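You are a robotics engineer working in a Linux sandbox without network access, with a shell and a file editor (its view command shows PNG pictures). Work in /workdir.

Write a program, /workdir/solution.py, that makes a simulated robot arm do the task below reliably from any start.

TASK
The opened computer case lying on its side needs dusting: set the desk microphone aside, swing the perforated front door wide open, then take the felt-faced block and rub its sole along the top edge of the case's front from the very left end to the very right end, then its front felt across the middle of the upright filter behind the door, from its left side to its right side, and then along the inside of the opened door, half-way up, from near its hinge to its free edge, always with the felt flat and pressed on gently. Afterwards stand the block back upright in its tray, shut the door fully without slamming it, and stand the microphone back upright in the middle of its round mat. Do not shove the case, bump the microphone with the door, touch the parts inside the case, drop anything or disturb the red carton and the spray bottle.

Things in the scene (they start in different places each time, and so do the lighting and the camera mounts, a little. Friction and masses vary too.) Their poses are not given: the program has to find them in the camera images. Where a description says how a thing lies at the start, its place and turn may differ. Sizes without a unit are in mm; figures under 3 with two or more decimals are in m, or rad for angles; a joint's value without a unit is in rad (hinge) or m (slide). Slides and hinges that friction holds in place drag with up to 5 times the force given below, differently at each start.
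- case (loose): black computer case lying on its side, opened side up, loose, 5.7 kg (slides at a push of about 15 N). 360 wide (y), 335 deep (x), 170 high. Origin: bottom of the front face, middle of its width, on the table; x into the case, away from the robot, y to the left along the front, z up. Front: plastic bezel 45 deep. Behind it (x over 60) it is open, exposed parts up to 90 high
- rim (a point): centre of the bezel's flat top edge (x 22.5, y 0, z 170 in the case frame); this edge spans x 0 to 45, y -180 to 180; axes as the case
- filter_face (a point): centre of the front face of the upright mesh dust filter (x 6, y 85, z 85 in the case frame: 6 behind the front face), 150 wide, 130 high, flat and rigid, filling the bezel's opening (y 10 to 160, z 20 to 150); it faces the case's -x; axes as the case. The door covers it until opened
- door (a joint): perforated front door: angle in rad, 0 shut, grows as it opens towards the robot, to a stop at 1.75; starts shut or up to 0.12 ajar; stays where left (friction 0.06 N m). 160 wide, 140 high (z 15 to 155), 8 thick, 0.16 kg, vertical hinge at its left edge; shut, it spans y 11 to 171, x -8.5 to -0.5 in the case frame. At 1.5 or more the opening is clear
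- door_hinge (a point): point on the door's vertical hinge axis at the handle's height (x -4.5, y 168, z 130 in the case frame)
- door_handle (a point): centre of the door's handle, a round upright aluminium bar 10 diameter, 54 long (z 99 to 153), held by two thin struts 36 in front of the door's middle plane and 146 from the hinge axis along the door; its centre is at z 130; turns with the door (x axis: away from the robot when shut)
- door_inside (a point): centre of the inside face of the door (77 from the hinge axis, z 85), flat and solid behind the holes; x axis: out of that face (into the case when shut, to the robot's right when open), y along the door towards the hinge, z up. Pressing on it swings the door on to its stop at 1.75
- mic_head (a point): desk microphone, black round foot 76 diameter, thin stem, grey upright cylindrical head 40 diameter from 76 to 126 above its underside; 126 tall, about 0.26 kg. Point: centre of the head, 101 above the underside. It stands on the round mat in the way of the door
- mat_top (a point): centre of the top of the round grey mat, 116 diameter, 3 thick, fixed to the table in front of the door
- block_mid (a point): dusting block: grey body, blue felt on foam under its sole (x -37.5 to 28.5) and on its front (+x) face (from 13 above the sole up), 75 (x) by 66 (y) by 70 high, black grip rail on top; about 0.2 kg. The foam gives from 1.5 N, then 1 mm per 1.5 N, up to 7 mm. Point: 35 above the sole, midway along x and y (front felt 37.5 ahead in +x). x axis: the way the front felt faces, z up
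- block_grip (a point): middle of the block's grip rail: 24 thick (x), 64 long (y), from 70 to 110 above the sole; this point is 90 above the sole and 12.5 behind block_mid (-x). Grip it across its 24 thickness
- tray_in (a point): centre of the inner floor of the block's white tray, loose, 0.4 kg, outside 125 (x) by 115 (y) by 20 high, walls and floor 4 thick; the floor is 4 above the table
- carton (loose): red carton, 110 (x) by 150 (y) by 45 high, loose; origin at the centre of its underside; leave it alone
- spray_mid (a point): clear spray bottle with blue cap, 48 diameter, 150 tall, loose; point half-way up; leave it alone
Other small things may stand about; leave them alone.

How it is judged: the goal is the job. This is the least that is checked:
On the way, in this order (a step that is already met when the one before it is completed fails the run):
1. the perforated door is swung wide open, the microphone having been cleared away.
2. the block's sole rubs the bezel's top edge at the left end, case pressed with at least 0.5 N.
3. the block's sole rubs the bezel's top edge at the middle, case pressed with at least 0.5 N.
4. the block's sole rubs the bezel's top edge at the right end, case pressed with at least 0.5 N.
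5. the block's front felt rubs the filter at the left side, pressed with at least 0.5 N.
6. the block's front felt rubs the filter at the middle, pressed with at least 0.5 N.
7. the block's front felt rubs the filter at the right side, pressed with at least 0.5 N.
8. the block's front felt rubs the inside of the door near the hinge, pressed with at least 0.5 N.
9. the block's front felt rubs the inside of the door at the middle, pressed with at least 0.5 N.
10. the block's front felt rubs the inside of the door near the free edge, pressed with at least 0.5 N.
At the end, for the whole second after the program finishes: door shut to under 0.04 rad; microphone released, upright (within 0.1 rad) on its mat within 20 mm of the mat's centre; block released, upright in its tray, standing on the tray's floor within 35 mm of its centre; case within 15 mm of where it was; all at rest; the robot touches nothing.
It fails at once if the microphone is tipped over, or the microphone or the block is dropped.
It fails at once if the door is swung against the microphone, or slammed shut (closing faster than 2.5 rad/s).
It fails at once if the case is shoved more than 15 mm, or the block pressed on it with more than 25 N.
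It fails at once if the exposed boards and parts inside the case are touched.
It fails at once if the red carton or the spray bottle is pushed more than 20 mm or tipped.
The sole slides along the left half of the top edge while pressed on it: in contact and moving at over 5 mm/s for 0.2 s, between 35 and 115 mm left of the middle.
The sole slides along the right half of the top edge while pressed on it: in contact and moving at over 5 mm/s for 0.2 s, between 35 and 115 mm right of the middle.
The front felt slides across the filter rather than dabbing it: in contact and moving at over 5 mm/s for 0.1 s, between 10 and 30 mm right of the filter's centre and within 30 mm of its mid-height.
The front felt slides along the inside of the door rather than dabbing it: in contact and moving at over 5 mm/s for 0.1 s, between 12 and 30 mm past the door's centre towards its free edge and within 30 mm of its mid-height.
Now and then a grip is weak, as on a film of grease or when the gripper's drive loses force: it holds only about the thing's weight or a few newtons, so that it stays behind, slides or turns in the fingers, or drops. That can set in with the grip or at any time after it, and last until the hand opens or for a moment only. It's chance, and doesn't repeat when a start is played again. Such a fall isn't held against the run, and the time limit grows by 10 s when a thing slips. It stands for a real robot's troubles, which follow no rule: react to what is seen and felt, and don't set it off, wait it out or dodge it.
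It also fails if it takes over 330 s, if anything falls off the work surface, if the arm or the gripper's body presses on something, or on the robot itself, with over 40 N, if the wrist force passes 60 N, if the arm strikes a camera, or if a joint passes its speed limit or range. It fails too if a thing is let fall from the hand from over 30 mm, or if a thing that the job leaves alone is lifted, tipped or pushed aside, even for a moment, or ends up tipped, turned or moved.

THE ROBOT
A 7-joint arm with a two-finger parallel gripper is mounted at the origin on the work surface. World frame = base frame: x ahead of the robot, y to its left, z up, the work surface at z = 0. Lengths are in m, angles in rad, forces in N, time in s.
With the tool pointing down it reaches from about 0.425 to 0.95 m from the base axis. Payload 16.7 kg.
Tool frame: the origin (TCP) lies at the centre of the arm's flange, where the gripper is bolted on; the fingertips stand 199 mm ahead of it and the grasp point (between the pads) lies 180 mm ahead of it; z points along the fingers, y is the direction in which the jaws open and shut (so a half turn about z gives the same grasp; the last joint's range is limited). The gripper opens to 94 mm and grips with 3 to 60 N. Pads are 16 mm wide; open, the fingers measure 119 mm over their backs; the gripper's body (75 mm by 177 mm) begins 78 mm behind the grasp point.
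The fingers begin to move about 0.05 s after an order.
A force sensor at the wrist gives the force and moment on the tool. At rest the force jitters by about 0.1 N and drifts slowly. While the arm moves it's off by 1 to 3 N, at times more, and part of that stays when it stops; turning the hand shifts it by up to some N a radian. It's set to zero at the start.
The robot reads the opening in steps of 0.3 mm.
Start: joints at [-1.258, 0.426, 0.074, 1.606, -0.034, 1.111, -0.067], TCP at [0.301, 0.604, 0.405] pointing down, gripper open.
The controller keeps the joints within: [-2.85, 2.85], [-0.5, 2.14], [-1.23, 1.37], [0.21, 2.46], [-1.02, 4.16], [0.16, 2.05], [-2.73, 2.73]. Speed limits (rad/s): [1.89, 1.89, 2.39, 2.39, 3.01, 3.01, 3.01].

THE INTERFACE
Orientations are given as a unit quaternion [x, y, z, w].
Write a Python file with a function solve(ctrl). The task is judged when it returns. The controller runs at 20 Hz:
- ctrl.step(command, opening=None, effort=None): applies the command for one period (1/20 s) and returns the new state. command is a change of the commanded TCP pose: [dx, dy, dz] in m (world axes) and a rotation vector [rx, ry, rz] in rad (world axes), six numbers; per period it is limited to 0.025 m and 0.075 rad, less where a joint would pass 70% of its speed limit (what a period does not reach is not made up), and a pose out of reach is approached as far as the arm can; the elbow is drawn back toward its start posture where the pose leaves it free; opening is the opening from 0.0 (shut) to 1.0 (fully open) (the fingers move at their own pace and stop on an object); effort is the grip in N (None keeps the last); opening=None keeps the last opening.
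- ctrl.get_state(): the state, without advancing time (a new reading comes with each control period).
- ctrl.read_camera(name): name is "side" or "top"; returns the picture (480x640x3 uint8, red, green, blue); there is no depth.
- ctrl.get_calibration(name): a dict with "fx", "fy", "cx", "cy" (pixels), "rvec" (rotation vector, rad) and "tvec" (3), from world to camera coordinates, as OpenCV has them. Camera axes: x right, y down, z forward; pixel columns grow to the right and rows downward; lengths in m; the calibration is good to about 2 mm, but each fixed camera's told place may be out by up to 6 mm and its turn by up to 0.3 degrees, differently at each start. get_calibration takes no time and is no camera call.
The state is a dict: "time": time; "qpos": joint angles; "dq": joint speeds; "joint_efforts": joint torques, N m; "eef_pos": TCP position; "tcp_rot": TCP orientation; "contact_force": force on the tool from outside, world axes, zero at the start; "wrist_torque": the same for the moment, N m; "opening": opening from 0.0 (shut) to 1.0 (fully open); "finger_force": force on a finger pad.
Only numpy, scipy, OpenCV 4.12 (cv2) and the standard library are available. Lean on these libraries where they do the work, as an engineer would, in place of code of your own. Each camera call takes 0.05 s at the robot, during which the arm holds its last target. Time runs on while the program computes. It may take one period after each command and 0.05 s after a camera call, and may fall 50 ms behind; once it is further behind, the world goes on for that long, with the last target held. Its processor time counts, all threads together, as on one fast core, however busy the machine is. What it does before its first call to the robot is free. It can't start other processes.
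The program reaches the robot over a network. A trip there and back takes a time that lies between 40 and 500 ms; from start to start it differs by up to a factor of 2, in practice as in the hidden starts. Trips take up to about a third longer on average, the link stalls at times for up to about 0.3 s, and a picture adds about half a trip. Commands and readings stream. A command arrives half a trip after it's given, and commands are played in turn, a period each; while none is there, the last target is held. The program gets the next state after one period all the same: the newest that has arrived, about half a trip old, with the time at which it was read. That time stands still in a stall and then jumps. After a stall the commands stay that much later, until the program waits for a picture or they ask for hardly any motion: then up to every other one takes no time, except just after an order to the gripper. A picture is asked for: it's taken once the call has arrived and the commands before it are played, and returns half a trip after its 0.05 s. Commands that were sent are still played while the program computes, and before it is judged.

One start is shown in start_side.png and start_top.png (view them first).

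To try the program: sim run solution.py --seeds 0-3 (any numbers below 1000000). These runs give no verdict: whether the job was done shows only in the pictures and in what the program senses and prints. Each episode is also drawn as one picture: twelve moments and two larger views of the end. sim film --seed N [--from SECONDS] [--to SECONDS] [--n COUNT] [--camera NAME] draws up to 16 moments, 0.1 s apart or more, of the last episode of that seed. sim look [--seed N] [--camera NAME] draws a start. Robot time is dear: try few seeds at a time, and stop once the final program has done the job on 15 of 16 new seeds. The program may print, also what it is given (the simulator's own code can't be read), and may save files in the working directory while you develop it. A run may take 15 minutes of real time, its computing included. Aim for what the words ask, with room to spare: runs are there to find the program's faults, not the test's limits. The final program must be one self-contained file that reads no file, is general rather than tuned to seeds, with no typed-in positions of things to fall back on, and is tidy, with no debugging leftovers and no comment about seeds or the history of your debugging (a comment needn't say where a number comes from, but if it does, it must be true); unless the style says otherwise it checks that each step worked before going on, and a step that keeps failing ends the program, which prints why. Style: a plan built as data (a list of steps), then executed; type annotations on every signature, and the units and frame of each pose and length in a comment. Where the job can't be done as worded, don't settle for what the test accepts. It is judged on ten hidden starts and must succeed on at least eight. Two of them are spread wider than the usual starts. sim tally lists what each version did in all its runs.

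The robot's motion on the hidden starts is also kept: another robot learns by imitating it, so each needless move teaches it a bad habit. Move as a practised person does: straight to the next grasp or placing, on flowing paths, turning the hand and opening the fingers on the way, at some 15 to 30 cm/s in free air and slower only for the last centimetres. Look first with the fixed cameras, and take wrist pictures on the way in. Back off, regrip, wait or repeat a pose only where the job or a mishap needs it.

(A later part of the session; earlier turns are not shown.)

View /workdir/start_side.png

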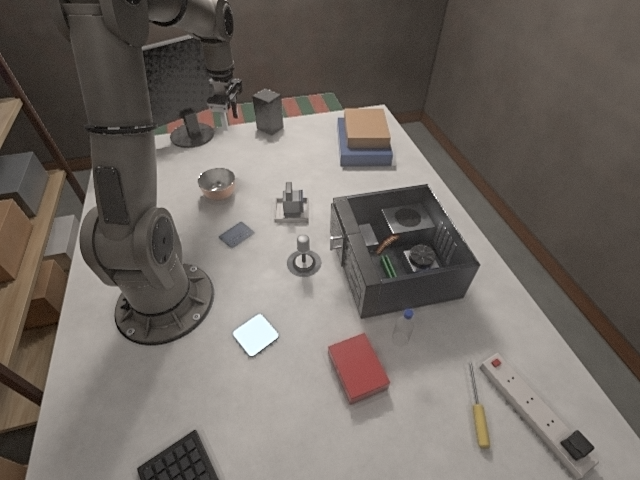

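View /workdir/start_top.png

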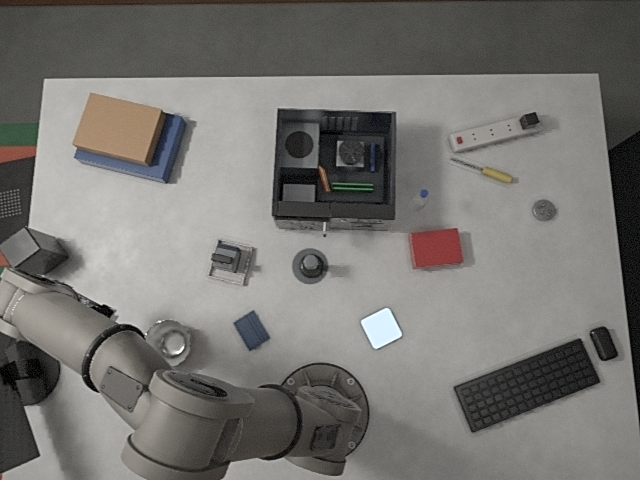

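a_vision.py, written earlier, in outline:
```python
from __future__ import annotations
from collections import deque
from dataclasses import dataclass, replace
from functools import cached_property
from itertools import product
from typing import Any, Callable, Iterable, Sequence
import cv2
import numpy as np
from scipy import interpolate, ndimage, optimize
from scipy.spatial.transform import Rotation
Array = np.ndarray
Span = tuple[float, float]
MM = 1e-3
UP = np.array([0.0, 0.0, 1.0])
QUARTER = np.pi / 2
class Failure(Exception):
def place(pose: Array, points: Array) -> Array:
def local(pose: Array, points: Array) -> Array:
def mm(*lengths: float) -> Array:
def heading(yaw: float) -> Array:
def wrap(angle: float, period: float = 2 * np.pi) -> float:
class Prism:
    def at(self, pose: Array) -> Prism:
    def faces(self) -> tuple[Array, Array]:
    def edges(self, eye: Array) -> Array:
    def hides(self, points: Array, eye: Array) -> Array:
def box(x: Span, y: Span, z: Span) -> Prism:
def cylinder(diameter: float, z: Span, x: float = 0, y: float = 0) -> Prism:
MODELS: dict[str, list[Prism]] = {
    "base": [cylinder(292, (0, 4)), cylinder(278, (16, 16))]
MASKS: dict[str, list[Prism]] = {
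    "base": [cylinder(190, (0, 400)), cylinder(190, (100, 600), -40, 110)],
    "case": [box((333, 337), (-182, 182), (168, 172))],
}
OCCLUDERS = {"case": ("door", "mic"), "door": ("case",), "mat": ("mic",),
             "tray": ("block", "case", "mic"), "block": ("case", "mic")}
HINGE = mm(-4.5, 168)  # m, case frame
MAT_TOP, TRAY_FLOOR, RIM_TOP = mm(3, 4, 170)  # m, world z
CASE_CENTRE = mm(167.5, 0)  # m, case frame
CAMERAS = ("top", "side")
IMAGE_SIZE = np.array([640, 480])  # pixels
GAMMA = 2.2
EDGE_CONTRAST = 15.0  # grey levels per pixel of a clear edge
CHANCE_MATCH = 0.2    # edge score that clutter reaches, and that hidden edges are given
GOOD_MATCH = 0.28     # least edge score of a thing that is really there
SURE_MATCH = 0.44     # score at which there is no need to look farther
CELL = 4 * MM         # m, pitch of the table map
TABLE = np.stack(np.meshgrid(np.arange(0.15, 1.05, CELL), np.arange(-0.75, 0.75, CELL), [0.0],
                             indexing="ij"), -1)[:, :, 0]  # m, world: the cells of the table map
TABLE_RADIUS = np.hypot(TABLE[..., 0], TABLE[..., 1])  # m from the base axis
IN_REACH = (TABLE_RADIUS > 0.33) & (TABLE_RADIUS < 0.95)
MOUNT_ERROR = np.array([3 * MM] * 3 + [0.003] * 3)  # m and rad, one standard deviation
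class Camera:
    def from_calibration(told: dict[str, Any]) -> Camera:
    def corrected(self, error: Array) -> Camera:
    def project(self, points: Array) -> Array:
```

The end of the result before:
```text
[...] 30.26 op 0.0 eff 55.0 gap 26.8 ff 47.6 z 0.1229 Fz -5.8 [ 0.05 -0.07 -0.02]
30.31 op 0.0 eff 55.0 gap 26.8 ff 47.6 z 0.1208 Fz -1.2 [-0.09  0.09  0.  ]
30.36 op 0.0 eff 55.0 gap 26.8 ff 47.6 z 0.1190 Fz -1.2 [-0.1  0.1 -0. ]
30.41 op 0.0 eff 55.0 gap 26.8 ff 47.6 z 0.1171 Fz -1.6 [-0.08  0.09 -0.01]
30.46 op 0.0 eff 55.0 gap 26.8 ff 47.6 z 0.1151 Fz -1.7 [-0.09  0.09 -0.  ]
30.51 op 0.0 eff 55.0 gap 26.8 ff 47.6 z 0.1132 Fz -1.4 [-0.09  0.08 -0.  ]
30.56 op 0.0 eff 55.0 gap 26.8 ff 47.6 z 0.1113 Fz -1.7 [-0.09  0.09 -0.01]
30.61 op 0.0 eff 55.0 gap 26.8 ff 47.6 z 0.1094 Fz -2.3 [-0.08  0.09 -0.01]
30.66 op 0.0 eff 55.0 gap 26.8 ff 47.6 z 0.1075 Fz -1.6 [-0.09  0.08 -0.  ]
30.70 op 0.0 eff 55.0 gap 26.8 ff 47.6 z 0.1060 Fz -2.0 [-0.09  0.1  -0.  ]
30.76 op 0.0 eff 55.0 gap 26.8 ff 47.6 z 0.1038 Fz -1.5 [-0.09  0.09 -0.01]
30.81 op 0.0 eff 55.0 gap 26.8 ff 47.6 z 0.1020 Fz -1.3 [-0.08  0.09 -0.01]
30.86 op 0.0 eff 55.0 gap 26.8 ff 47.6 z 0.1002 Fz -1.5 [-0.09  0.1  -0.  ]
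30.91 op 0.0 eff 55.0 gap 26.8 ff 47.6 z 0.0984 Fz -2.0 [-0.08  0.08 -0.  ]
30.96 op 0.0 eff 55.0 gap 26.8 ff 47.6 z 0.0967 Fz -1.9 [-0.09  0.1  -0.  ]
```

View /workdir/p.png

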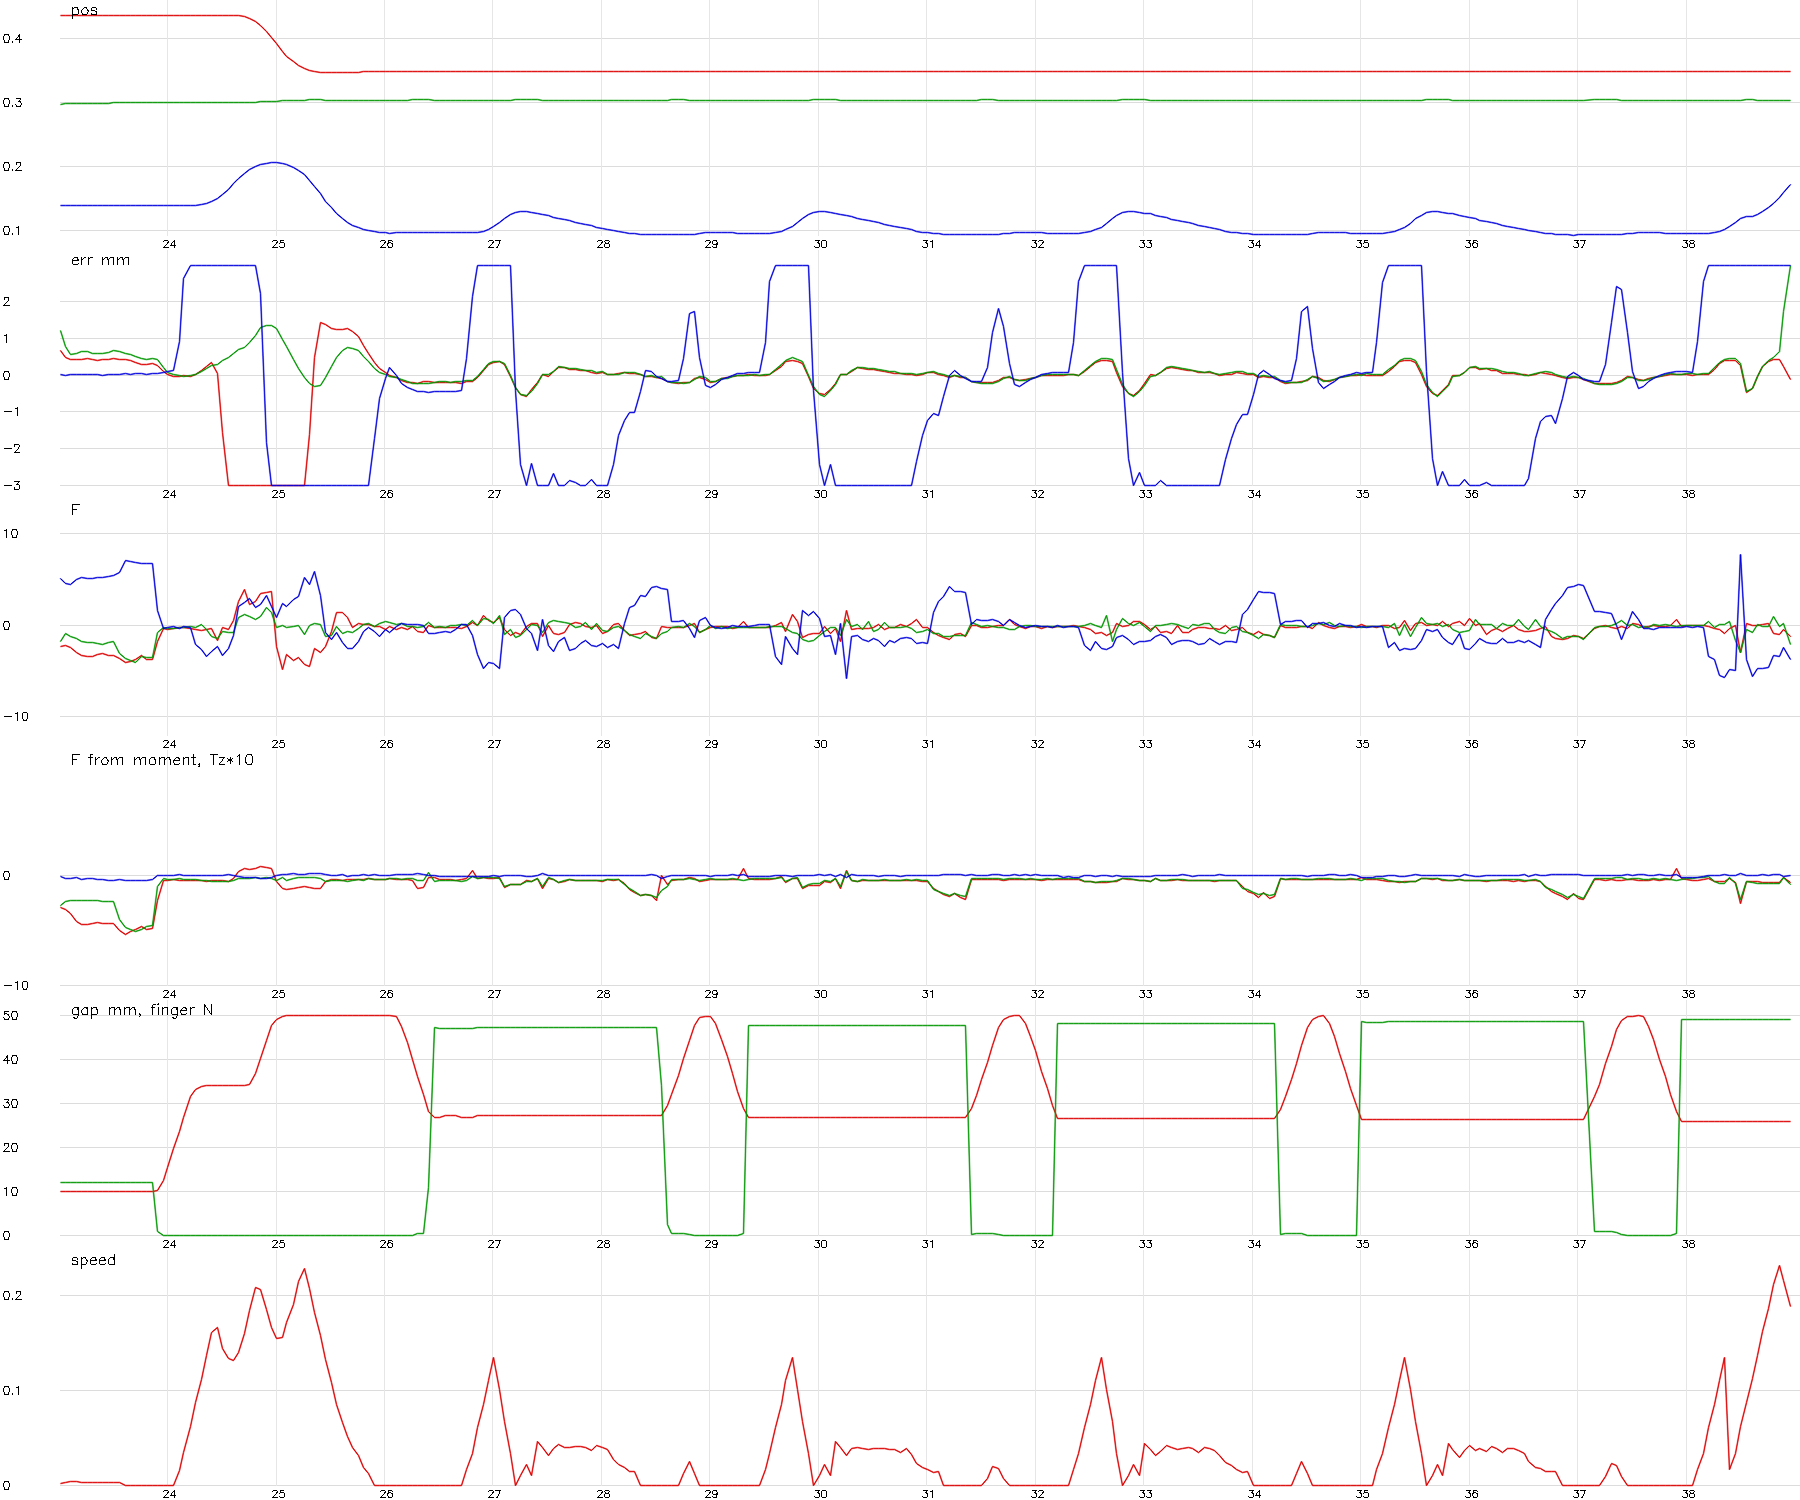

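```bash
cd /workdir && cat logger.py; cat tp.py; cat ov.py; ls logs data | head -80
```

```text

import pickle as _pk, hashlib as _hl, traceback as _tb
_solve=solve
class _Log:
    def __init__(s,c): s.c=c; s.L=[]; s.M=[]; s.I=[]; s.hook=globals().get('_hook')
    def step(s,d,opening=None,effort=None):
        if s.hook: d,opening,effort=s.hook(s,d,opening,effort)
        r=s.c.step(d,opening,effort); s.L.append((np.array(d),opening,effort,r)); return r
    def read_camera(s,n):
        im=s.c.read_camera(n); s.I.append((s.c.get_state()['time'],n,im,s.c.get_state())); return im
    def mark(s,m): s.M.append((s.c.get_state()['time'],m))
    def __getattr__(s,k): return getattr(s.c,k)
def solve(ctrl):
    c=_Log(ctrl)
    _p=print
    globals()['print']=lambda *a:(c.mark(' '.join(map(str,a))),_p('%.1f'%ctrl.get_state()['time'],*a))
    cal={n:ctrl.get_calibration(n) for n in ('top','side')}
    h=_hl.md5(repr(cal['top']).encode()).hexdigest()[:6]; _p('LOG',h)
    try: _solve(c)
    except Exception: _p(_tb.format_exc())
    finally: _pk.dump(dict(L=c.L,M=c.M,I=c.I,cal=cal),open(f'logs/{h}.pkl','wb'))
from a_vision import *
import pickle,time
T=[]
for i in range(28):
    d=pickle.load(open(f'data/s{i}.pkl','rb'))
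    pics=[Picture(d[n][0]) for n in CAMERAS]
    sc=Scene([Camera.from_calibration(d[n+'_cal']) for n in CAMERAS]); sc.survey(pics)
    v=sc.views(pics)[0]; p=find_parking(sc,v)
    print(i,(local(sc['case'],p)*1e3).round(),round(np.hypot(*p),3),(sc['block']*1e3).round())
    im=d['top'][0][...,::-1].copy(); cv2.circle(im,tuple(v[0].project(np.r_[p,0]).round().astype(int)),12,(0,255,0),1); T.append(im[170:350,160:500])
cv2.imwrite('m.png',np.vstack([np.hstack(T[i:i+4]) for i in range(0,28,4)]))
from per import *
import pickle,sys
def tile(sc,pics,ci,c,w,names=None,size=480):
    cam=sc.camera(ci); u=cam.project(np.asarray(c,float)); f=size/(2*w)
    M=np.array([[f,0,size/2-f*u[0]],[0,f,size/2-f*u[1]]])
    im=cv2.warpAffine((255*(pics[ci].rgb/255)**.75).astype(np.uint8)[...,::-1].copy(),M,(size,size),flags=cv2.INTER_CUBIC)
    for n in (names if names is not None else MODELS):
        p,_=outline(cam,sc.solids(n),sc.solids(*OCCLUDERS.get(n,())))
        for q in cam.project(p)@M[:,:2].T+M[:,2]: cv2.circle(im,tuple((q*16).astype(int)),18,(0,0,255),-1,cv2.LINE_AA,4)
    return im
if __name__=='__main__':
    S=pickle.load(open('S.pkl','rb'))
    rows=[]
    for i in (2,8):
        sc,p=S[i]
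        rows.append(np.hstack([tile(sc,p,k,place(sc.pose('case'),np.array([.09,0,.1])),w,size=900) for k,w in((0,90),(1,100))]))
    cv2.imwrite('z1.png',np.vstack(rows))
data:
s0.pkl
s1.pkl
s10.pkl
s11.pkl
s12.pkl
s13.pkl
s14.pkl
s15.pkl
s16.pkl
s17.pkl
s18.pkl
s19.pkl
s2.pkl
s20.pkl
s21.pkl
s22.pkl
s23.pkl
s24.pkl
s25.pkl
s26.pkl
s27.pkl
s3.pkl
s4.pkl
s5.pkl
s6.pkl
s7.pkl
s8.pkl
s9.pkl

logs:
s0.pkl
s1.pkl
s10.pkl
s100.pkl
s103.pkl
s11.pkl
s12.pkl
s13.pkl
s14.pkl
s15.pkl
s16.pkl
s17.pkl
s18.pkl
s19.pkl
s2.pkl
s3.pkl
s4.pkl
s5.pkl
s6.pkl
s7.pkl
s8.pkl
s9.pkl
```

```bash
cd /workdir && cat > ob.py <<'E'
from a_vision import *
import pickle,sys
def load(i):
    import os
    if os.path.exists(f'data/s{i}.pkl'):
        d=pickle.load(open(f'data/s{i}.pkl','rb')); return [d[n][0] for n in CAMERAS],[d[n+'_cal'] for n in CAMERAS]
    D=pickle.load(open(f'logs/s{i}.pkl','rb')); return [x[2] for x in D['I'][:2]],[D['cal'][n] for n in CAMERAS]
def surv(i):
    ims,cal=load(i); pics=[Picture(x) for x in ims]
    sc=Scene([Camera.from_calibration(c) for c in cal]); sc.survey(pics); return sc,pics
def tile(sc,pics,ci,c,w,names,size=450):
    cam=sc.cameras(sc.state)[ci]; u=cam.project(np.asarray(c,float)); f=size/(2*w)
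    M=np.array([[f,0,size/2-f*u[0]],[0,f,size/2-f*u[1]]])
    im=cv2.warpAffine((255*(pics[ci].rgb/255)**.75).astype(np.uint8)[...,::-1].copy(),M,(size,size),flags=cv2.INTER_CUBIC)
    for n in names:
        p,_,_=outline(cam,sc.solids(n),sc.solids(*OCCLUDERS.get(n,())),1)
        for q in cam.project(p)@M[:,:2].T+M[:,2]: cv2.circle(im,tuple((q*16).astype(int)),18,(0,0,255),-1,cv2.LINE_AA,4)
    return im
if __name__=='__main__':
    rows=[]
    for i in sys.argv[1:]:
        sc,p=surv(i); print(i,sc['block'],sc['tray'],sc['case'])
        c=np.r_[sc['block'][:2],.05]
        rows.append(np.hstack([tile(sc,p,k,c,34,n) for k in (0,1) for n in ((),('block','tray'))]))
    cv2.imwrite('z1.png',np.vstack(rows))
E
python3 ob.py 103 100; python3 - <<'E'
import pickle,numpy as np,glob
from scipy import ndimage
for f in sorted(glob.glob('/workdir/logs/s*.pkl')):
    L=pickle.load(open(f,'rb'))['L']
    v=[(l[3]['opening']*94,l[3]['finger_force'],l[2]) for l in L if l[1]==0 and (l[2] or 0)>30 and l[3]['finger_force']>20]
    if v: v=np.array(v); print(f[-8:],v[3].round(1),np.median(v,0).round(1),v[-1].round(1))
E
```

View /workdir/z1.png

```text
103 [ 0.36056405  0.30331713 -0.05924837] [0.36292123 0.29421244 0.02678385] [0.59339138 0.08022003 0.07049632]
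100 [ 0.49446    -0.29389212  0.32385395] [ 0.4770929  -0.29648099  0.24404541] [ 0.55136079  0.10950809 -0.09224254]
s/s0.pkl [23.5 55.  55. ] [23.5 55.  55. ] [23.9 66.7 55. ]
s/s1.pkl [23.5 55.  55. ] [23.5 55.  55. ] [23.5 54.8 55. ]
/s10.pkl [23.5 54.9 55. ] [23.5 54.9 55. ] [23.5 54.9 55. ]
s100.pkl [23.5 55.  55. ] [23.5 55.  55. ] [23.5 55.  55. ]
s103.pkl [27.1 47.1 55. ] [26.5 48.1 55. ] [25.8 49.  55. ]
/s11.pkl [23.5 55.  55. ] [23.5 55.  55. ] [23.5 55.  55. ]
/s12.pkl [23.5 55.  55. ] [23.5 55.  55. ] [23.5 55.  55. ]
/s13.pkl [23.5 55.  55. ] [23.5 55.  55. ] [23.5 55.  55. ]
/s14.pkl [23.5 55.  55. ] [23.5 55.  55. ] [23.5 55.  55. ]
/s15.pkl [23.5 55.  55. ] [23.5 55.  55. ] [23.5 55.  55. ]
/s16.pkl [23.5 55.  55. ] [23.5 55.  55. ] [23.5 55.  55. ]
/s17.pkl [23.5 55.  55. ] [23.5 55.  55. ] [23.5 55.  55. ]
/s18.pkl [23.5 55.  55. ] [23.5 55.  55. ] [23.5 55.  55. ]
/s19.pkl [23.5 55.  55. ] [23.5 55.  55. ] [23.5 55.  55. ]
s/s2.pkl [23.5 55.  55. ] [23.5 55.  55. ] [23.5 55.  55. ]
s/s4.pkl [23.5 55.  55. ] [23.5 55.  55. ] [23.5 55.  55. ]
s/s5.pkl [23.5 55.  55. ] [23.5 55.  55. ] [23.5 55.  55. ]
s/s6.pkl [23.5 55.  55. ] [23.5 55.  55. ] [23.5 55.  55. ]
s/s7.pkl [23.5 55.  55. ] [23.5 55.  55. ] [23.5 55.  55. ]
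s/s9.pkl [23.5 55.  55. ] [23.9 45.9 55. ] [23.9 45.9 55. ]
```

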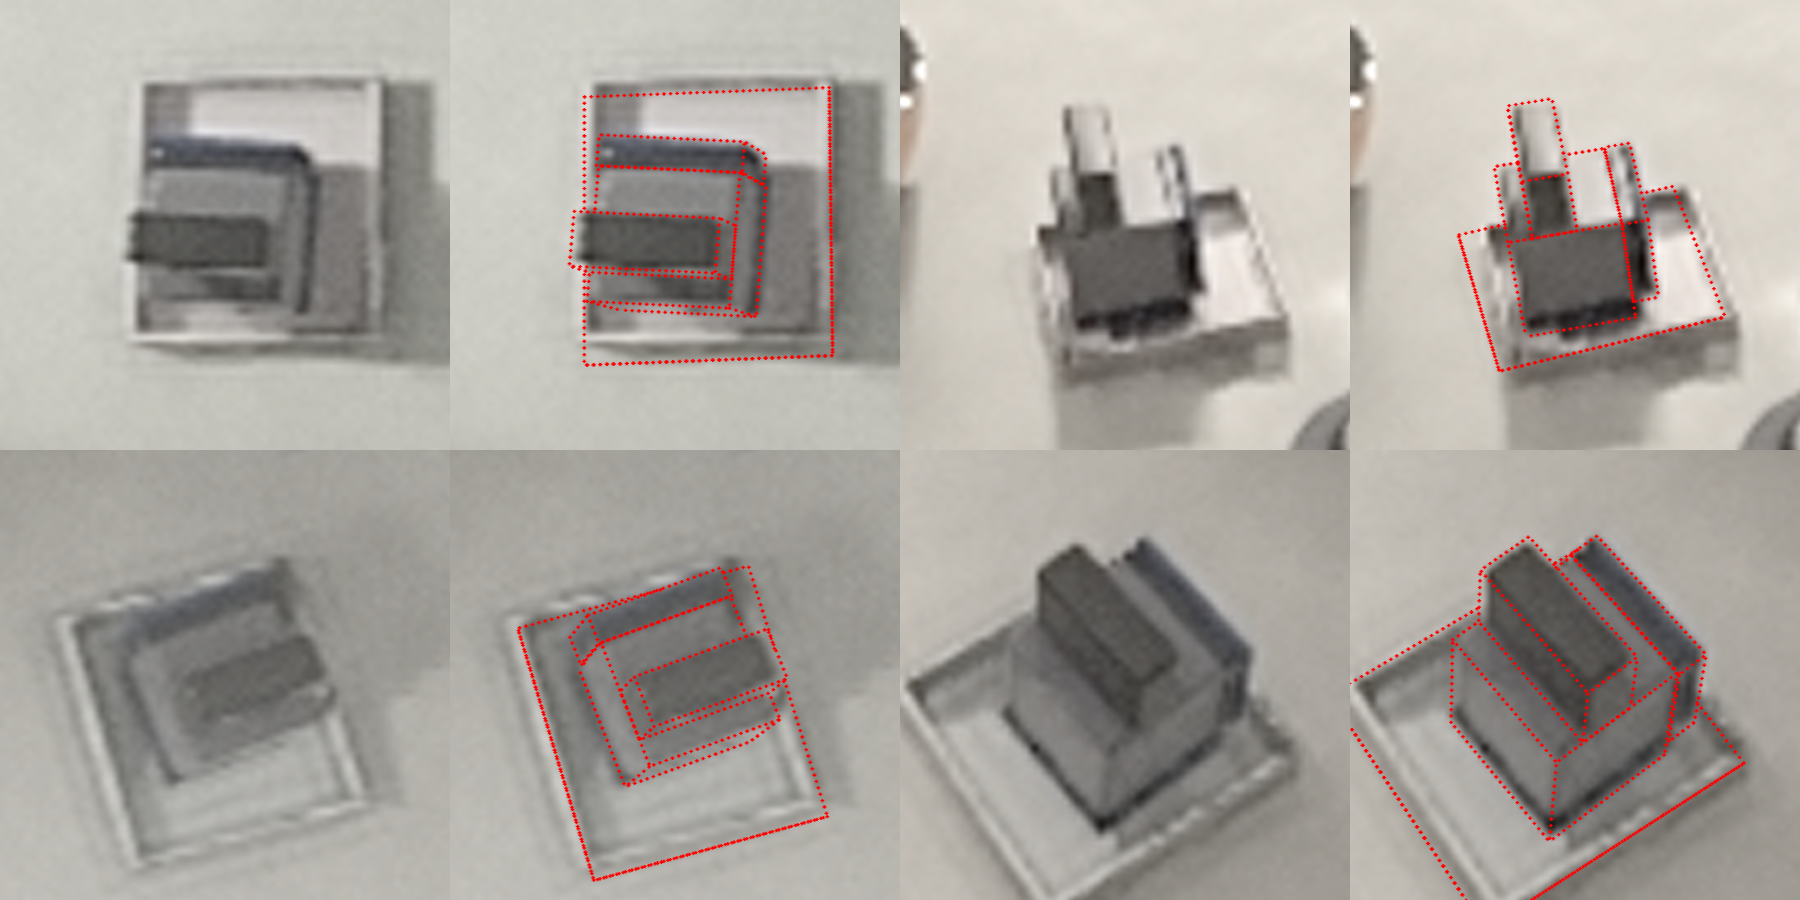

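```bash
cd /workdir && python3 - <<'E'
import pickle,numpy as np
from scipy.spatial.transform import Rotation as R
D=pickle.load(open('logs/s103.pkl','rb'));L=D['L']
for l in L[::4]:
    s=l[3]
    if 17<s['time']<28:
        a=R.from_quat(s['tcp_rot']).as_matrix()
        print('%.2f'%s['time'],(s['eef_pos']+.18*a[:,2]).round(4),'yaw %.3f'%np.arctan2(a[1,0],a[0,0]),'tilt',a[:2,2].round(3),np.round(s['qpos'],2),np.round(s['contact_force'],1))
E
sim film --seed 103 --from 20 --to 27.5 --n 16 --camera side
```

```text
17.11 [ 0.4784 -0.034   0.1012] yaw -3.050 tilt [0.001 0.   ] [-0.16  0.27  0.11  2.15 -0.04  0.72  1.64] [-1.8  0.2  4.8]
17.31 [ 0.4784 -0.034   0.1011] yaw -3.050 tilt [0.001 0.   ] [-0.15  0.27  0.1   2.15 -0.04  0.72  1.64] [-0.   0.1 -0.2]
17.51 [ 0.478  -0.034   0.1014] yaw -3.050 tilt [-0. -0.] [-0.15  0.27  0.1   2.15 -0.04  0.72  1.64] [-0.1  0.4 -0.3]
17.71 [ 0.4776 -0.0341  0.1162] yaw -3.050 tilt [-0.001 -0.   ] [-0.15  0.25  0.1   2.14 -0.03  0.75  1.63] [ 0.2  0.2 -1.6]
17.91 [ 0.4776 -0.0341  0.1518] yaw -3.050 tilt [-0.001 -0.   ] [-0.15  0.19  0.1   2.11 -0.03  0.84  1.62] [-1.1  1.6 -1.5]
18.11 [ 0.4816 -0.0266  0.1906] yaw -3.059 tilt [ 0.002 -0.   ] [-0.16  0.15  0.09  2.07 -0.02  0.93  1.59] [-0.9  0.8  0. ]
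18.15 [ 0.4835 -0.0224  0.1957] yaw -3.063 tilt [ 0.002 -0.   ] [-0.17  0.14  0.09  2.06 -0.02  0.94  1.58] [-1.4 -1.   0.4]
18.51 [0.4928 0.0022 0.2042] yaw -3.087 tilt [-0.001 -0.001] [-0.2   0.15  0.07  2.03 -0.01  0.96  1.5 ] [-0.1 -3.3  2.1]
18.71 [0.5127 0.0492 0.2048] yaw -3.128 tilt [-0.001 -0.   ] [-0.26  0.19  0.05  1.98 -0.01  0.97  1.37] [-1.9  1.1  0.2]
18.91 [0.5293 0.0887 0.1996] yaw 3.122 tilt [0. 0.] [-0.31  0.23  0.03  1.94 -0.01  0.97  1.27] [1.9 3.2 2.9]
19.11 [0.5358 0.1035 0.1786] yaw 3.107 tilt [0. 0.] [-0.33  0.27  0.03  1.95 -0.01  0.93  1.24] [1.3 2.8 0.8]
19.31 [0.5349 0.102  0.1506] yaw 3.106 tilt [-0.002 -0.001] [-0.33  0.3   0.03  1.97 -0.01  0.87  1.24] [-0.1  1.5 -3.1]
19.51 [0.5354 0.1022 0.1406] yaw 3.105 tilt [-0.001 -0.   ] [-0.33  0.31  0.03  1.98 -0.01  0.85  1.24] [-0.6  0.2 -0.3]
19.71 [0.5359 0.1027 0.139 ] yaw 3.105 tilt [ 0. -0.] [-0.33  0.31  0.03  1.98 -0.01  0.85  1.24] [ 0.2  0.5 -0. ]
19.90 [0.5361 0.1029 0.1394] yaw 3.105 tilt [0.001 0.   ] [-0.33  0.31  0.03  1.98 -0.01  0.85  1.24] [0.2 0.1 0. ]
20.11 [0.5359 0.1029 0.1391] yaw 3.105 tilt [0. 0.] [-0.34  0.31  0.03  1.98 -0.01  0.85  1.24] [ 0.1  0.3 -0.2]
20.31 [0.5358 0.1023 0.1391] yaw 3.105 tilt [-0.    -0.001] [-0.34  0.31  0.04  1.98 -0.01  0.85  1.24] [-1.1 -4.6  3.2]
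20.51 [0.5358 0.1023 0.1391] yaw 3.104 tilt [-0. -0.] [-0.34  0.31  0.04  1.98 -0.01  0.85  1.24] [ 2.9 -1.6  2.5]
20.71 [0.5252 0.1055 0.1391] yaw 3.025 tilt [0.001 0.001] [-0.36  0.3   0.05  2.   -0.02  0.84  1.15] [ 5.4  1.5 -0.6]
20.91 [0.5025 0.1162 0.1391] yaw 2.860 tilt [0.001 0.   ] [-0.41  0.27  0.07  2.05 -0.03  0.83  0.96] [ 0.5 -1.2  0.6]
21.11 [0.4826 0.1299 0.1391] yaw 2.697 tilt [0. 0.] [-0.47  0.24  0.09  2.08 -0.03  0.82  0.76] [ 1.5 -0.9  1.3]
21.31 [0.4644 0.1474 0.1391] yaw 2.534 tilt [0.001 0.001] [-0.52  0.22  0.1   2.11 -0.03  0.81  0.55] [ 3.9  0.4 -4.2]
21.51 [0.4499 0.1668 0.1391] yaw 2.371 tilt [0. 0.] [-0.58  0.21  0.1   2.12 -0.03  0.81  0.34] [ 1.  -1.7  0.9]
21.71 [0.4388 0.1884 0.139 ] yaw 2.208 tilt [-0.  0.] [-0.64  0.21  0.11  2.13 -0.03  0.81  0.13] [-1.5 -2.3  3.2]
21.91 [0.431  0.212  0.1391] yaw 2.045 tilt [0.001 0.001] [-0.69  0.21  0.11  2.12 -0.03  0.81 -0.08] [ 3.3 -1.2 -3.2]
22.10 [0.4274 0.2352 0.1391] yaw 1.888 tilt [0.001 0.001] [-0.74  0.23  0.12  2.11 -0.04  0.81 -0.28] [ 2.4 -0.8 -0.3]
22.31 [0.4276 0.2607 0.139 ] yaw 1.718 tilt [0. 0.] [-0.79  0.25  0.13  2.08 -0.04  0.82 -0.49] [-1.1 -1.4  3.6]
22.51 [0.4316 0.284  0.139 ] yaw 1.562 tilt [0. 0.] [-0.83  0.27  0.14  2.05 -0.05  0.83 -0.66] [4.2 0.2 3.9]
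22.71 [0.4348 0.2947 0.139 ] yaw 1.489 tilt [0. 0.] [-0.84  0.28  0.15  2.03 -0.06  0.83 -0.75] [ 0.6 -1.8  2.7]
22.91 [0.4356 0.2968 0.1391] yaw 1.474 tilt [-0.  0.] [-0.84  0.29  0.14  2.03 -0.05  0.83 -0.76] [-0.7  0.3  2.5]
23.11 [0.436  0.2981 0.139 ] yaw 1.474 tilt [-0. -0.] [-0.84  0.29  0.14  2.02 -0.05  0.83 -0.77] [-2.4 -1.2  4.4]
23.31 [0.4362 0.2986 0.139 ] yaw 1.474 tilt [-0. -0.] [-0.83  0.29  0.13  2.02 -0.05  0.83 -0.77] [-3.4 -1.9  5. ]
23.50 [0.4364 0.2992 0.139 ] yaw 1.474 tilt [-0.001 -0.   ] [-0.83  0.29  0.12  2.02 -0.05  0.83 -0.77] [-3.4 -1.8  5.4]
23.71 [0.4366 0.2994 0.139 ] yaw 1.474 tilt [-0.001 -0.   ] [-0.82  0.29  0.12  2.02 -0.05  0.84 -0.78] [-3.8 -4.   6.8]
23.91 [0.4366 0.2995 0.139 ] yaw 1.474 tilt [-0.001 -0.   ] [-0.82  0.29  0.12  2.02 -0.04  0.84 -0.78] [-1.8 -0.9  1.6]
24.11 [0.437  0.2999 0.1389] yaw 1.474 tilt [0. 0.] [-0.82  0.29  0.11  2.02 -0.04  0.83 -0.78] [-0.3 -0.2 -0.3]
24.31 [0.4368 0.2998 0.1399] yaw 1.474 tilt [-0. -0.] [-0.81  0.29  0.11  2.02 -0.04  0.84 -0.78] [-0.6  0.1 -2.6]
24.51 [0.4366 0.2996 0.1565] yaw 1.474 tilt [-0.001 -0.001] [-0.81  0.27  0.11  2.   -0.04  0.87 -0.78] [-0.2 -0.7 -3.3]
24.71 [0.4349 0.3001 0.1888] yaw 1.475 tilt [0.001 0.001] [-0.82  0.22  0.1   1.98 -0.03  0.94 -0.79] [3.8 1.1 2.4]
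24.91 [0.4117 0.3011 0.2046] yaw 1.484 tilt [0.001 0.001] [-0.84  0.18  0.09  2.   -0.02  0.97 -0.83] [3.5 1.9 3.2]
25.10 [0.3721 0.3026 0.203 ] yaw 1.501 tilt [0.    0.001] [-0.87  0.13  0.06  2.06 -0.01  0.95 -0.88] [-3.2 -0.3  2. ]
25.31 [0.3501 0.3038 0.1785] yaw 1.511 tilt [0.001 0.001] [-0.89  0.13  0.04  2.12 -0.01  0.89 -0.91] [-4.5 -0.   4.4]
25.51 [0.3472 0.3034 0.135 ] yaw 1.511 tilt [-0. -0.] [-0.89  0.19  0.04  2.16 -0.01  0.79 -0.91] [-0.7 -1.2 -1.6]
25.71 [0.3473 0.3029 0.107 ] yaw 1.511 tilt [-0.001 -0.002] [-0.89  0.24  0.04  2.18 -0.01  0.73 -0.9 ] [-0.3 -0.8 -2.5]
25.91 [0.3481 0.3034 0.0972] yaw 1.511 tilt [-0.001 -0.001] [-0.89  0.25  0.04  2.19 -0.01  0.7  -0.9 ] [-0.2 -0.1 -0.7]
26.11 [0.3486 0.3037 0.0955] yaw 1.510 tilt [0. 0.] [-0.89  0.26  0.04  2.19 -0.01  0.7  -0.9 ] [-0.5  0.  -0.1]
26.31 [0.3487 0.3038 0.096 ] yaw 1.510 tilt [0.    0.001] [-0.89  0.26  0.04  2.19 -0.01  0.7  -0.9 ] [-0.8 -0.3  0. ]
26.51 [0.3487 0.3038 0.096 ] yaw 1.510 tilt [0.001 0.001] [-0.89  0.26  0.04  2.19 -0.01  0.7  -0.9 ] [-0.3 -0.2 -0.8]
26.71 [0.3487 0.3038 0.0959] yaw 1.510 tilt [0.001 0.001] [-0.89  0.26  0.04  2.19 -0.01  0.7  -0.9 ] [-0.4  0.   0.1]
26.91 [0.3483 0.3035 0.0981] yaw 1.510 tilt [-0. -0.] [-0.89  0.25  0.04  2.19 -0.01  0.7  -0.9 ] [ 1.1  0.7 -4.7]
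27.11 [0.3482 0.3033 0.1188] yaw 1.510 tilt [-0.001 -0.001] [-0.89  0.22  0.04  2.17 -0.01  0.75 -0.9 ] [-0.5 -1.1  0.8]
27.31 [0.3491 0.3042 0.1291] yaw 1.510 tilt [0.001 0.002] [-0.89  0.2   0.04  2.16 -0.01  0.77 -0.9 ] [-0.1 -0.5 -0.4]
27.51 [0.3485 0.3036 0.1228] yaw 1.510 tilt [0. 0.] [-0.89  0.21  0.04  2.17 -0.01  0.76 -0.9 ] [-0.1  0.2 -2.2]
27.71 [0.3483 0.3034 0.1146] yaw 1.510 tilt [-0. -0.] [-0.89  0.23  0.04  2.18 -0.01  0.74 -0.9 ] [ 0.   0.2 -2.8]
27.91 [0.3484 0.3035 0.1066] yaw 1.510 tilt [-0. -0.] [-0.89  0.24  0.04  2.18 -0.01  0.72 -0.9 ] [-0.3 -0.5 -2.3]
picture: /workdir/pics/part_3_103.png
```

View /workdir/pics/part_3_103.png

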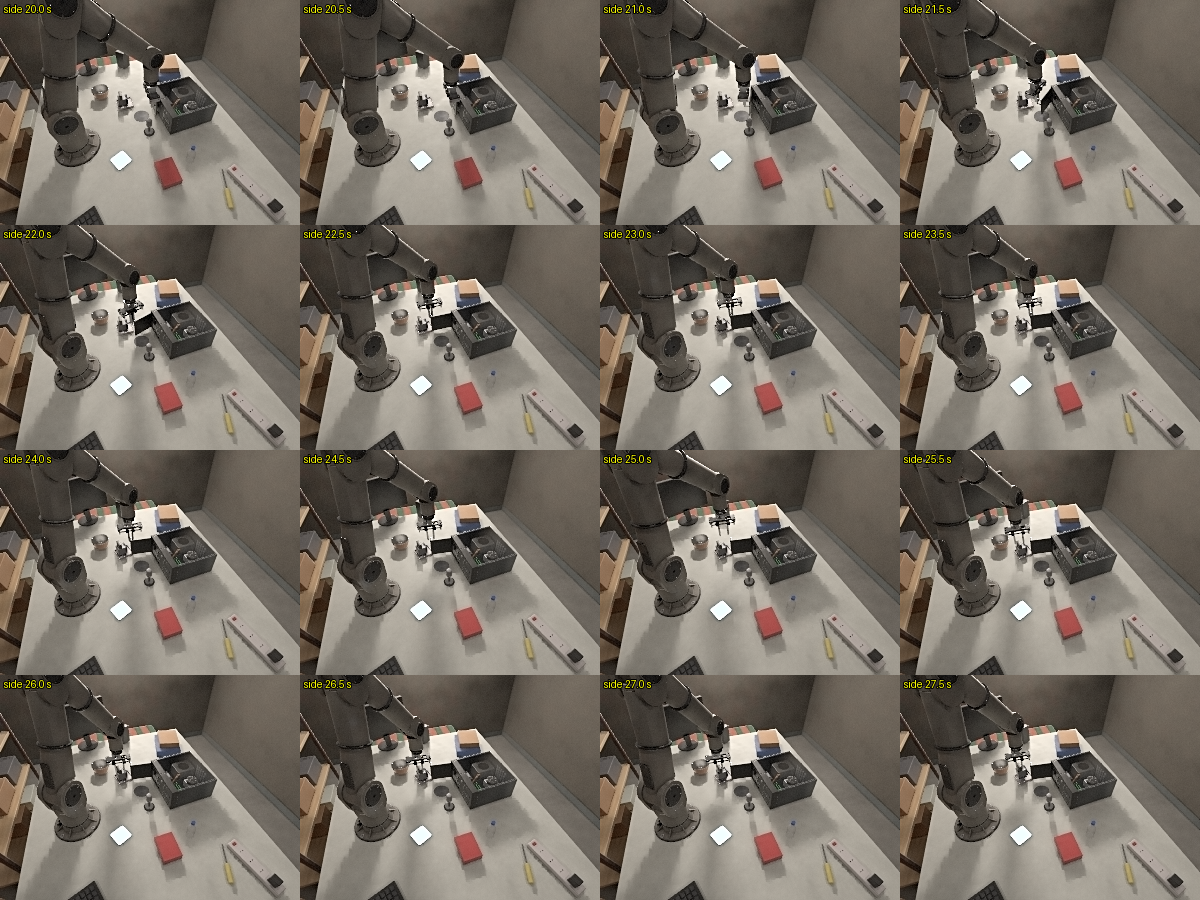

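```bash
cd /workdir && cat > sw.py <<'E'
from ob import *
for i in list(range(28))+[100,103]:
    sc,p=surv(i)
    t=np.linspace(0,1,60)[:,None]; c=sc.solids('tray')[0].corners
    pts=np.concatenate([c[k]*t+c[k-1]*(1-t) for k in range(4)])
    best=9
    for a in np.linspace(0,1.75,90):
        sc.door_angle=a; q=local(sc['door'],pts)
        d=np.hypot(np.maximum(abs(q[:,0])-.004,0),np.maximum(-.157-q[:,1],0)+np.maximum(q[:,1],0)); best=min(best,d.min())
    print(i,'case',sc['case'].round(3),'tray',sc['tray'].round(3),'in case',(local(sc['case'],sc['tray'][:2])*1e3).round(),'clear %.0f'%(best*1e3), 'r %.0f'%(np.linalg.norm(pts-sc['door'][:2],axis=1).min()*1e3))
E
python3 sw.py; python3 - <<'E'
import pickle,cv2,numpy as np
D=pickle.load(open('/workdir/logs/s103.pkl','rb'))
I=D['I'];print([(round(i[0],1),i[1]) for i in I])
T=[cv2.resize(I[k][2][y:y+150,x:x+150,::-1],(600,600),interpolation=cv2.INTER_CUBIC) for k,x,y in((0,160,180),(-2,160,180))]
cv2.imwrite('/workdir/z1.png',np.hstack(T))
E
```

View /workdir/z1.png

```text
0 case [ 0.605  0.06  -0.1  ] tray [ 0.464  0.408 -0.284] in case [-175.  332.] clear 69 r 154
1 case [0.516 0.112 0.09 ] tray [ 0.407 -0.489 -0.129] in case [-162. -589.] clear 558 r 715
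2 case [ 0.593 -0.007 -0.084] tray [0.483 0.493 0.291] in case [-152.  489.] clear 215 r 295
3 case [ 0.555 -0.041  0.014] tray [ 0.418 -0.367  0.22 ] in case [-141. -324.] clear 275 r 432
4 case [ 0.62   0.032 -0.088] tray [ 0.397 -0.327  0.042] in case [-190. -378.] clear 341 r 498
5 case [ 0.6   -0.05  -0.047] tray [ 0.54   0.347 -0.09 ] in case [-79. 394.] clear 140 r 166
6 case [ 0.591 -0.015 -0.026] tray [0.404 0.476 0.29 ] in case [-200.  486.] clear 227 r 306
7 case [ 0.55   0.122 -0.054] tray [ 0.36  -0.379 -0.068] in case [-163. -511.] clear 472 r 630
8 case [0.583 0.09  0.054] tray [ 0.356 -0.295  0.1  ] in case [-248. -373.] clear 357 r 514
9 case [0.529 0.081 0.051] tray [0.398 0.37  0.305] in case [-116.  295.] clear 24 r 94
10 case [ 0.566 -0.123 -0.072] tray [ 0.419 -0.402  0.296] in case [-127. -289.] clear 233 r 390
11 case [ 0.566 -0.093 -0.094] tray [ 0.418 -0.301  0.092] in case [-128. -222.] clear 173 r 330
12 case [ 0.508  0.103 -0.068] tray [0.423 0.502 0.323] in case [-112.  392.] clear 116 r 191
13 case [ 0.576 -0.076 -0.051] tray [0.513 0.368 0.03 ] in case [-86. 440.] clear 178 r 220
14 case [0.538 0.056 0.072] tray [ 0.43  -0.338  0.105] in case [-136. -384.] clear 341 r 498
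15 case [ 0.55  -0.011 -0.094] tray [ 0.419 -0.437 -0.157] in case [ -90. -436.] clear 394 r 551
16 case [ 0.569  0.021 -0.032] tray [0.398 0.468 0.503] in case [-185.  440.] clear 167 r 269
17 case [ 0.554 -0.004 -0.027] tray [ 0.461 -0.416 -0.316] in case [ -82. -414.] clear 366 r 523
18 case [ 0.557 -0.049 -0.088] tray [ 0.407 -0.423 -0.389] in case [-117. -386.] clear 347 r 505
19 case [ 0.584  0.119 -0.087] tray [ 0.455 -0.471  0.157] in case [ -78. -598.] clear 539 r 696
20 case [0.548 0.006 0.003] tray [0.457 0.339 0.447] in case [-90. 334.] clear 60 r 129
21 case [ 0.614  0.013 -0.085] tray [0.386 0.3   0.185] in case [-252.  266.] clear 33 r 182
22 case [0.6   0.007 0.028] tray [ 0.394 -0.385 -0.131] in case [-217. -386.] clear 369 r 526
23 case [ 0.528  0.003 -0.081] tray [ 0.465  0.441 -0.261] in case [-98. 431.] clear 181 r 200
24 case [0.52  0.055 0.002] tray [ 0.405  0.346 -0.162] in case [-115.  292.] clear 40 r 81
25 case [ 0.561 -0.099 -0.031] tray [ 0.385 -0.424 -0.377] in case [-166. -330.] clear 309 r 466
26 case [ 0.548 -0.13   0.039] tray [ 0.438 -0.383 -0.024] in case [-119. -248.] clear 209 r 366
27 case [ 0.587  0.007 -0.038] tray [ 0.52   0.304 -0.457] in case [-79. 294.] clear 36 r 63
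100 case [ 0.551  0.11  -0.092] tray [ 0.477 -0.296  0.244] in case [ -37. -411.] clear 347 r 504
103 case [0.593 0.08  0.07 ] tray [0.363 0.294 0.027] in case [-215.  230.] clear 0 r 150
[(0.1, 'top'), (0.3, 'side'), (8.4, 'side'), (12.7, 'side'), (41.2, 'top'), (41.4, 'side')]
```

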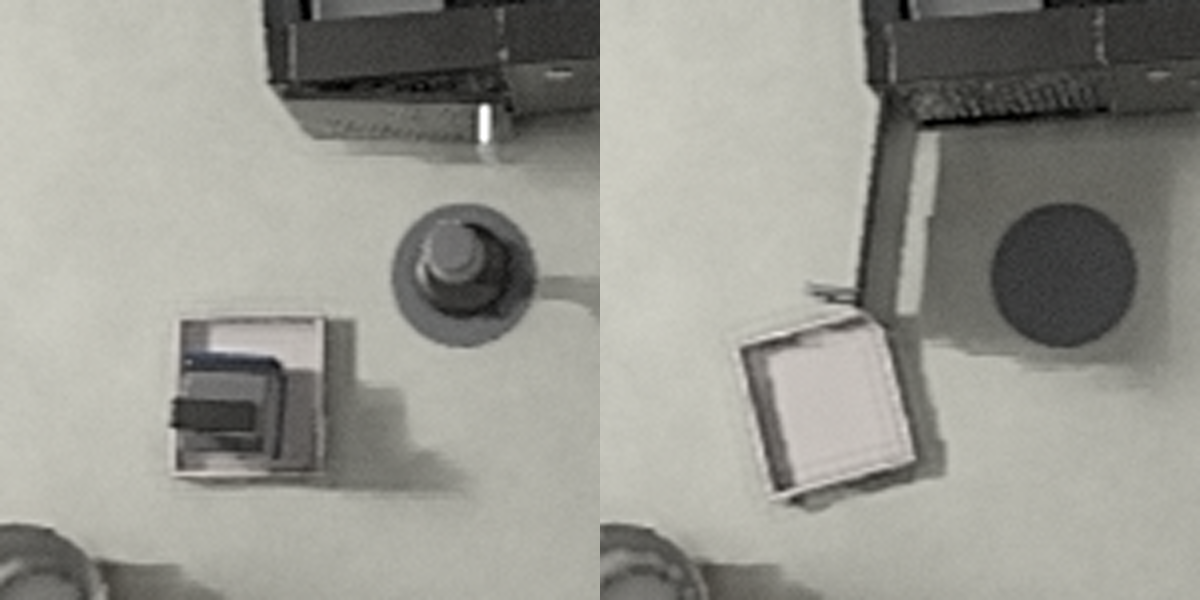

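```bash
cd /workdir && time sim look --seed 1000 --camera top; python3 - <<'E'
from ob import *
E=[];Rr=[]
for i in range(28):
    c=Camera.from_calibration(load(i)[1][0]);E.append(c.eye);Rr.append(cv2.Rodrigues(c.turn@Camera.from_calibration(load(0)[1][0]).turn.T)[0].ravel())
print(np.mean(E,0),np.std(E,0),np.std(Rr,0),c.focal)
E
nproc
```

```text
picture: /workdir/pics/look_1.png
[0.23243251 0.01171636 1.59542042] [0.01283142 0.01192785 0.0093409 ] [0.0119172  0.01175694 0.02808743] [507.31793852 507.31793852]
4

real	0m2.654s
user	0m0.030s
sys	0m0.008s
```

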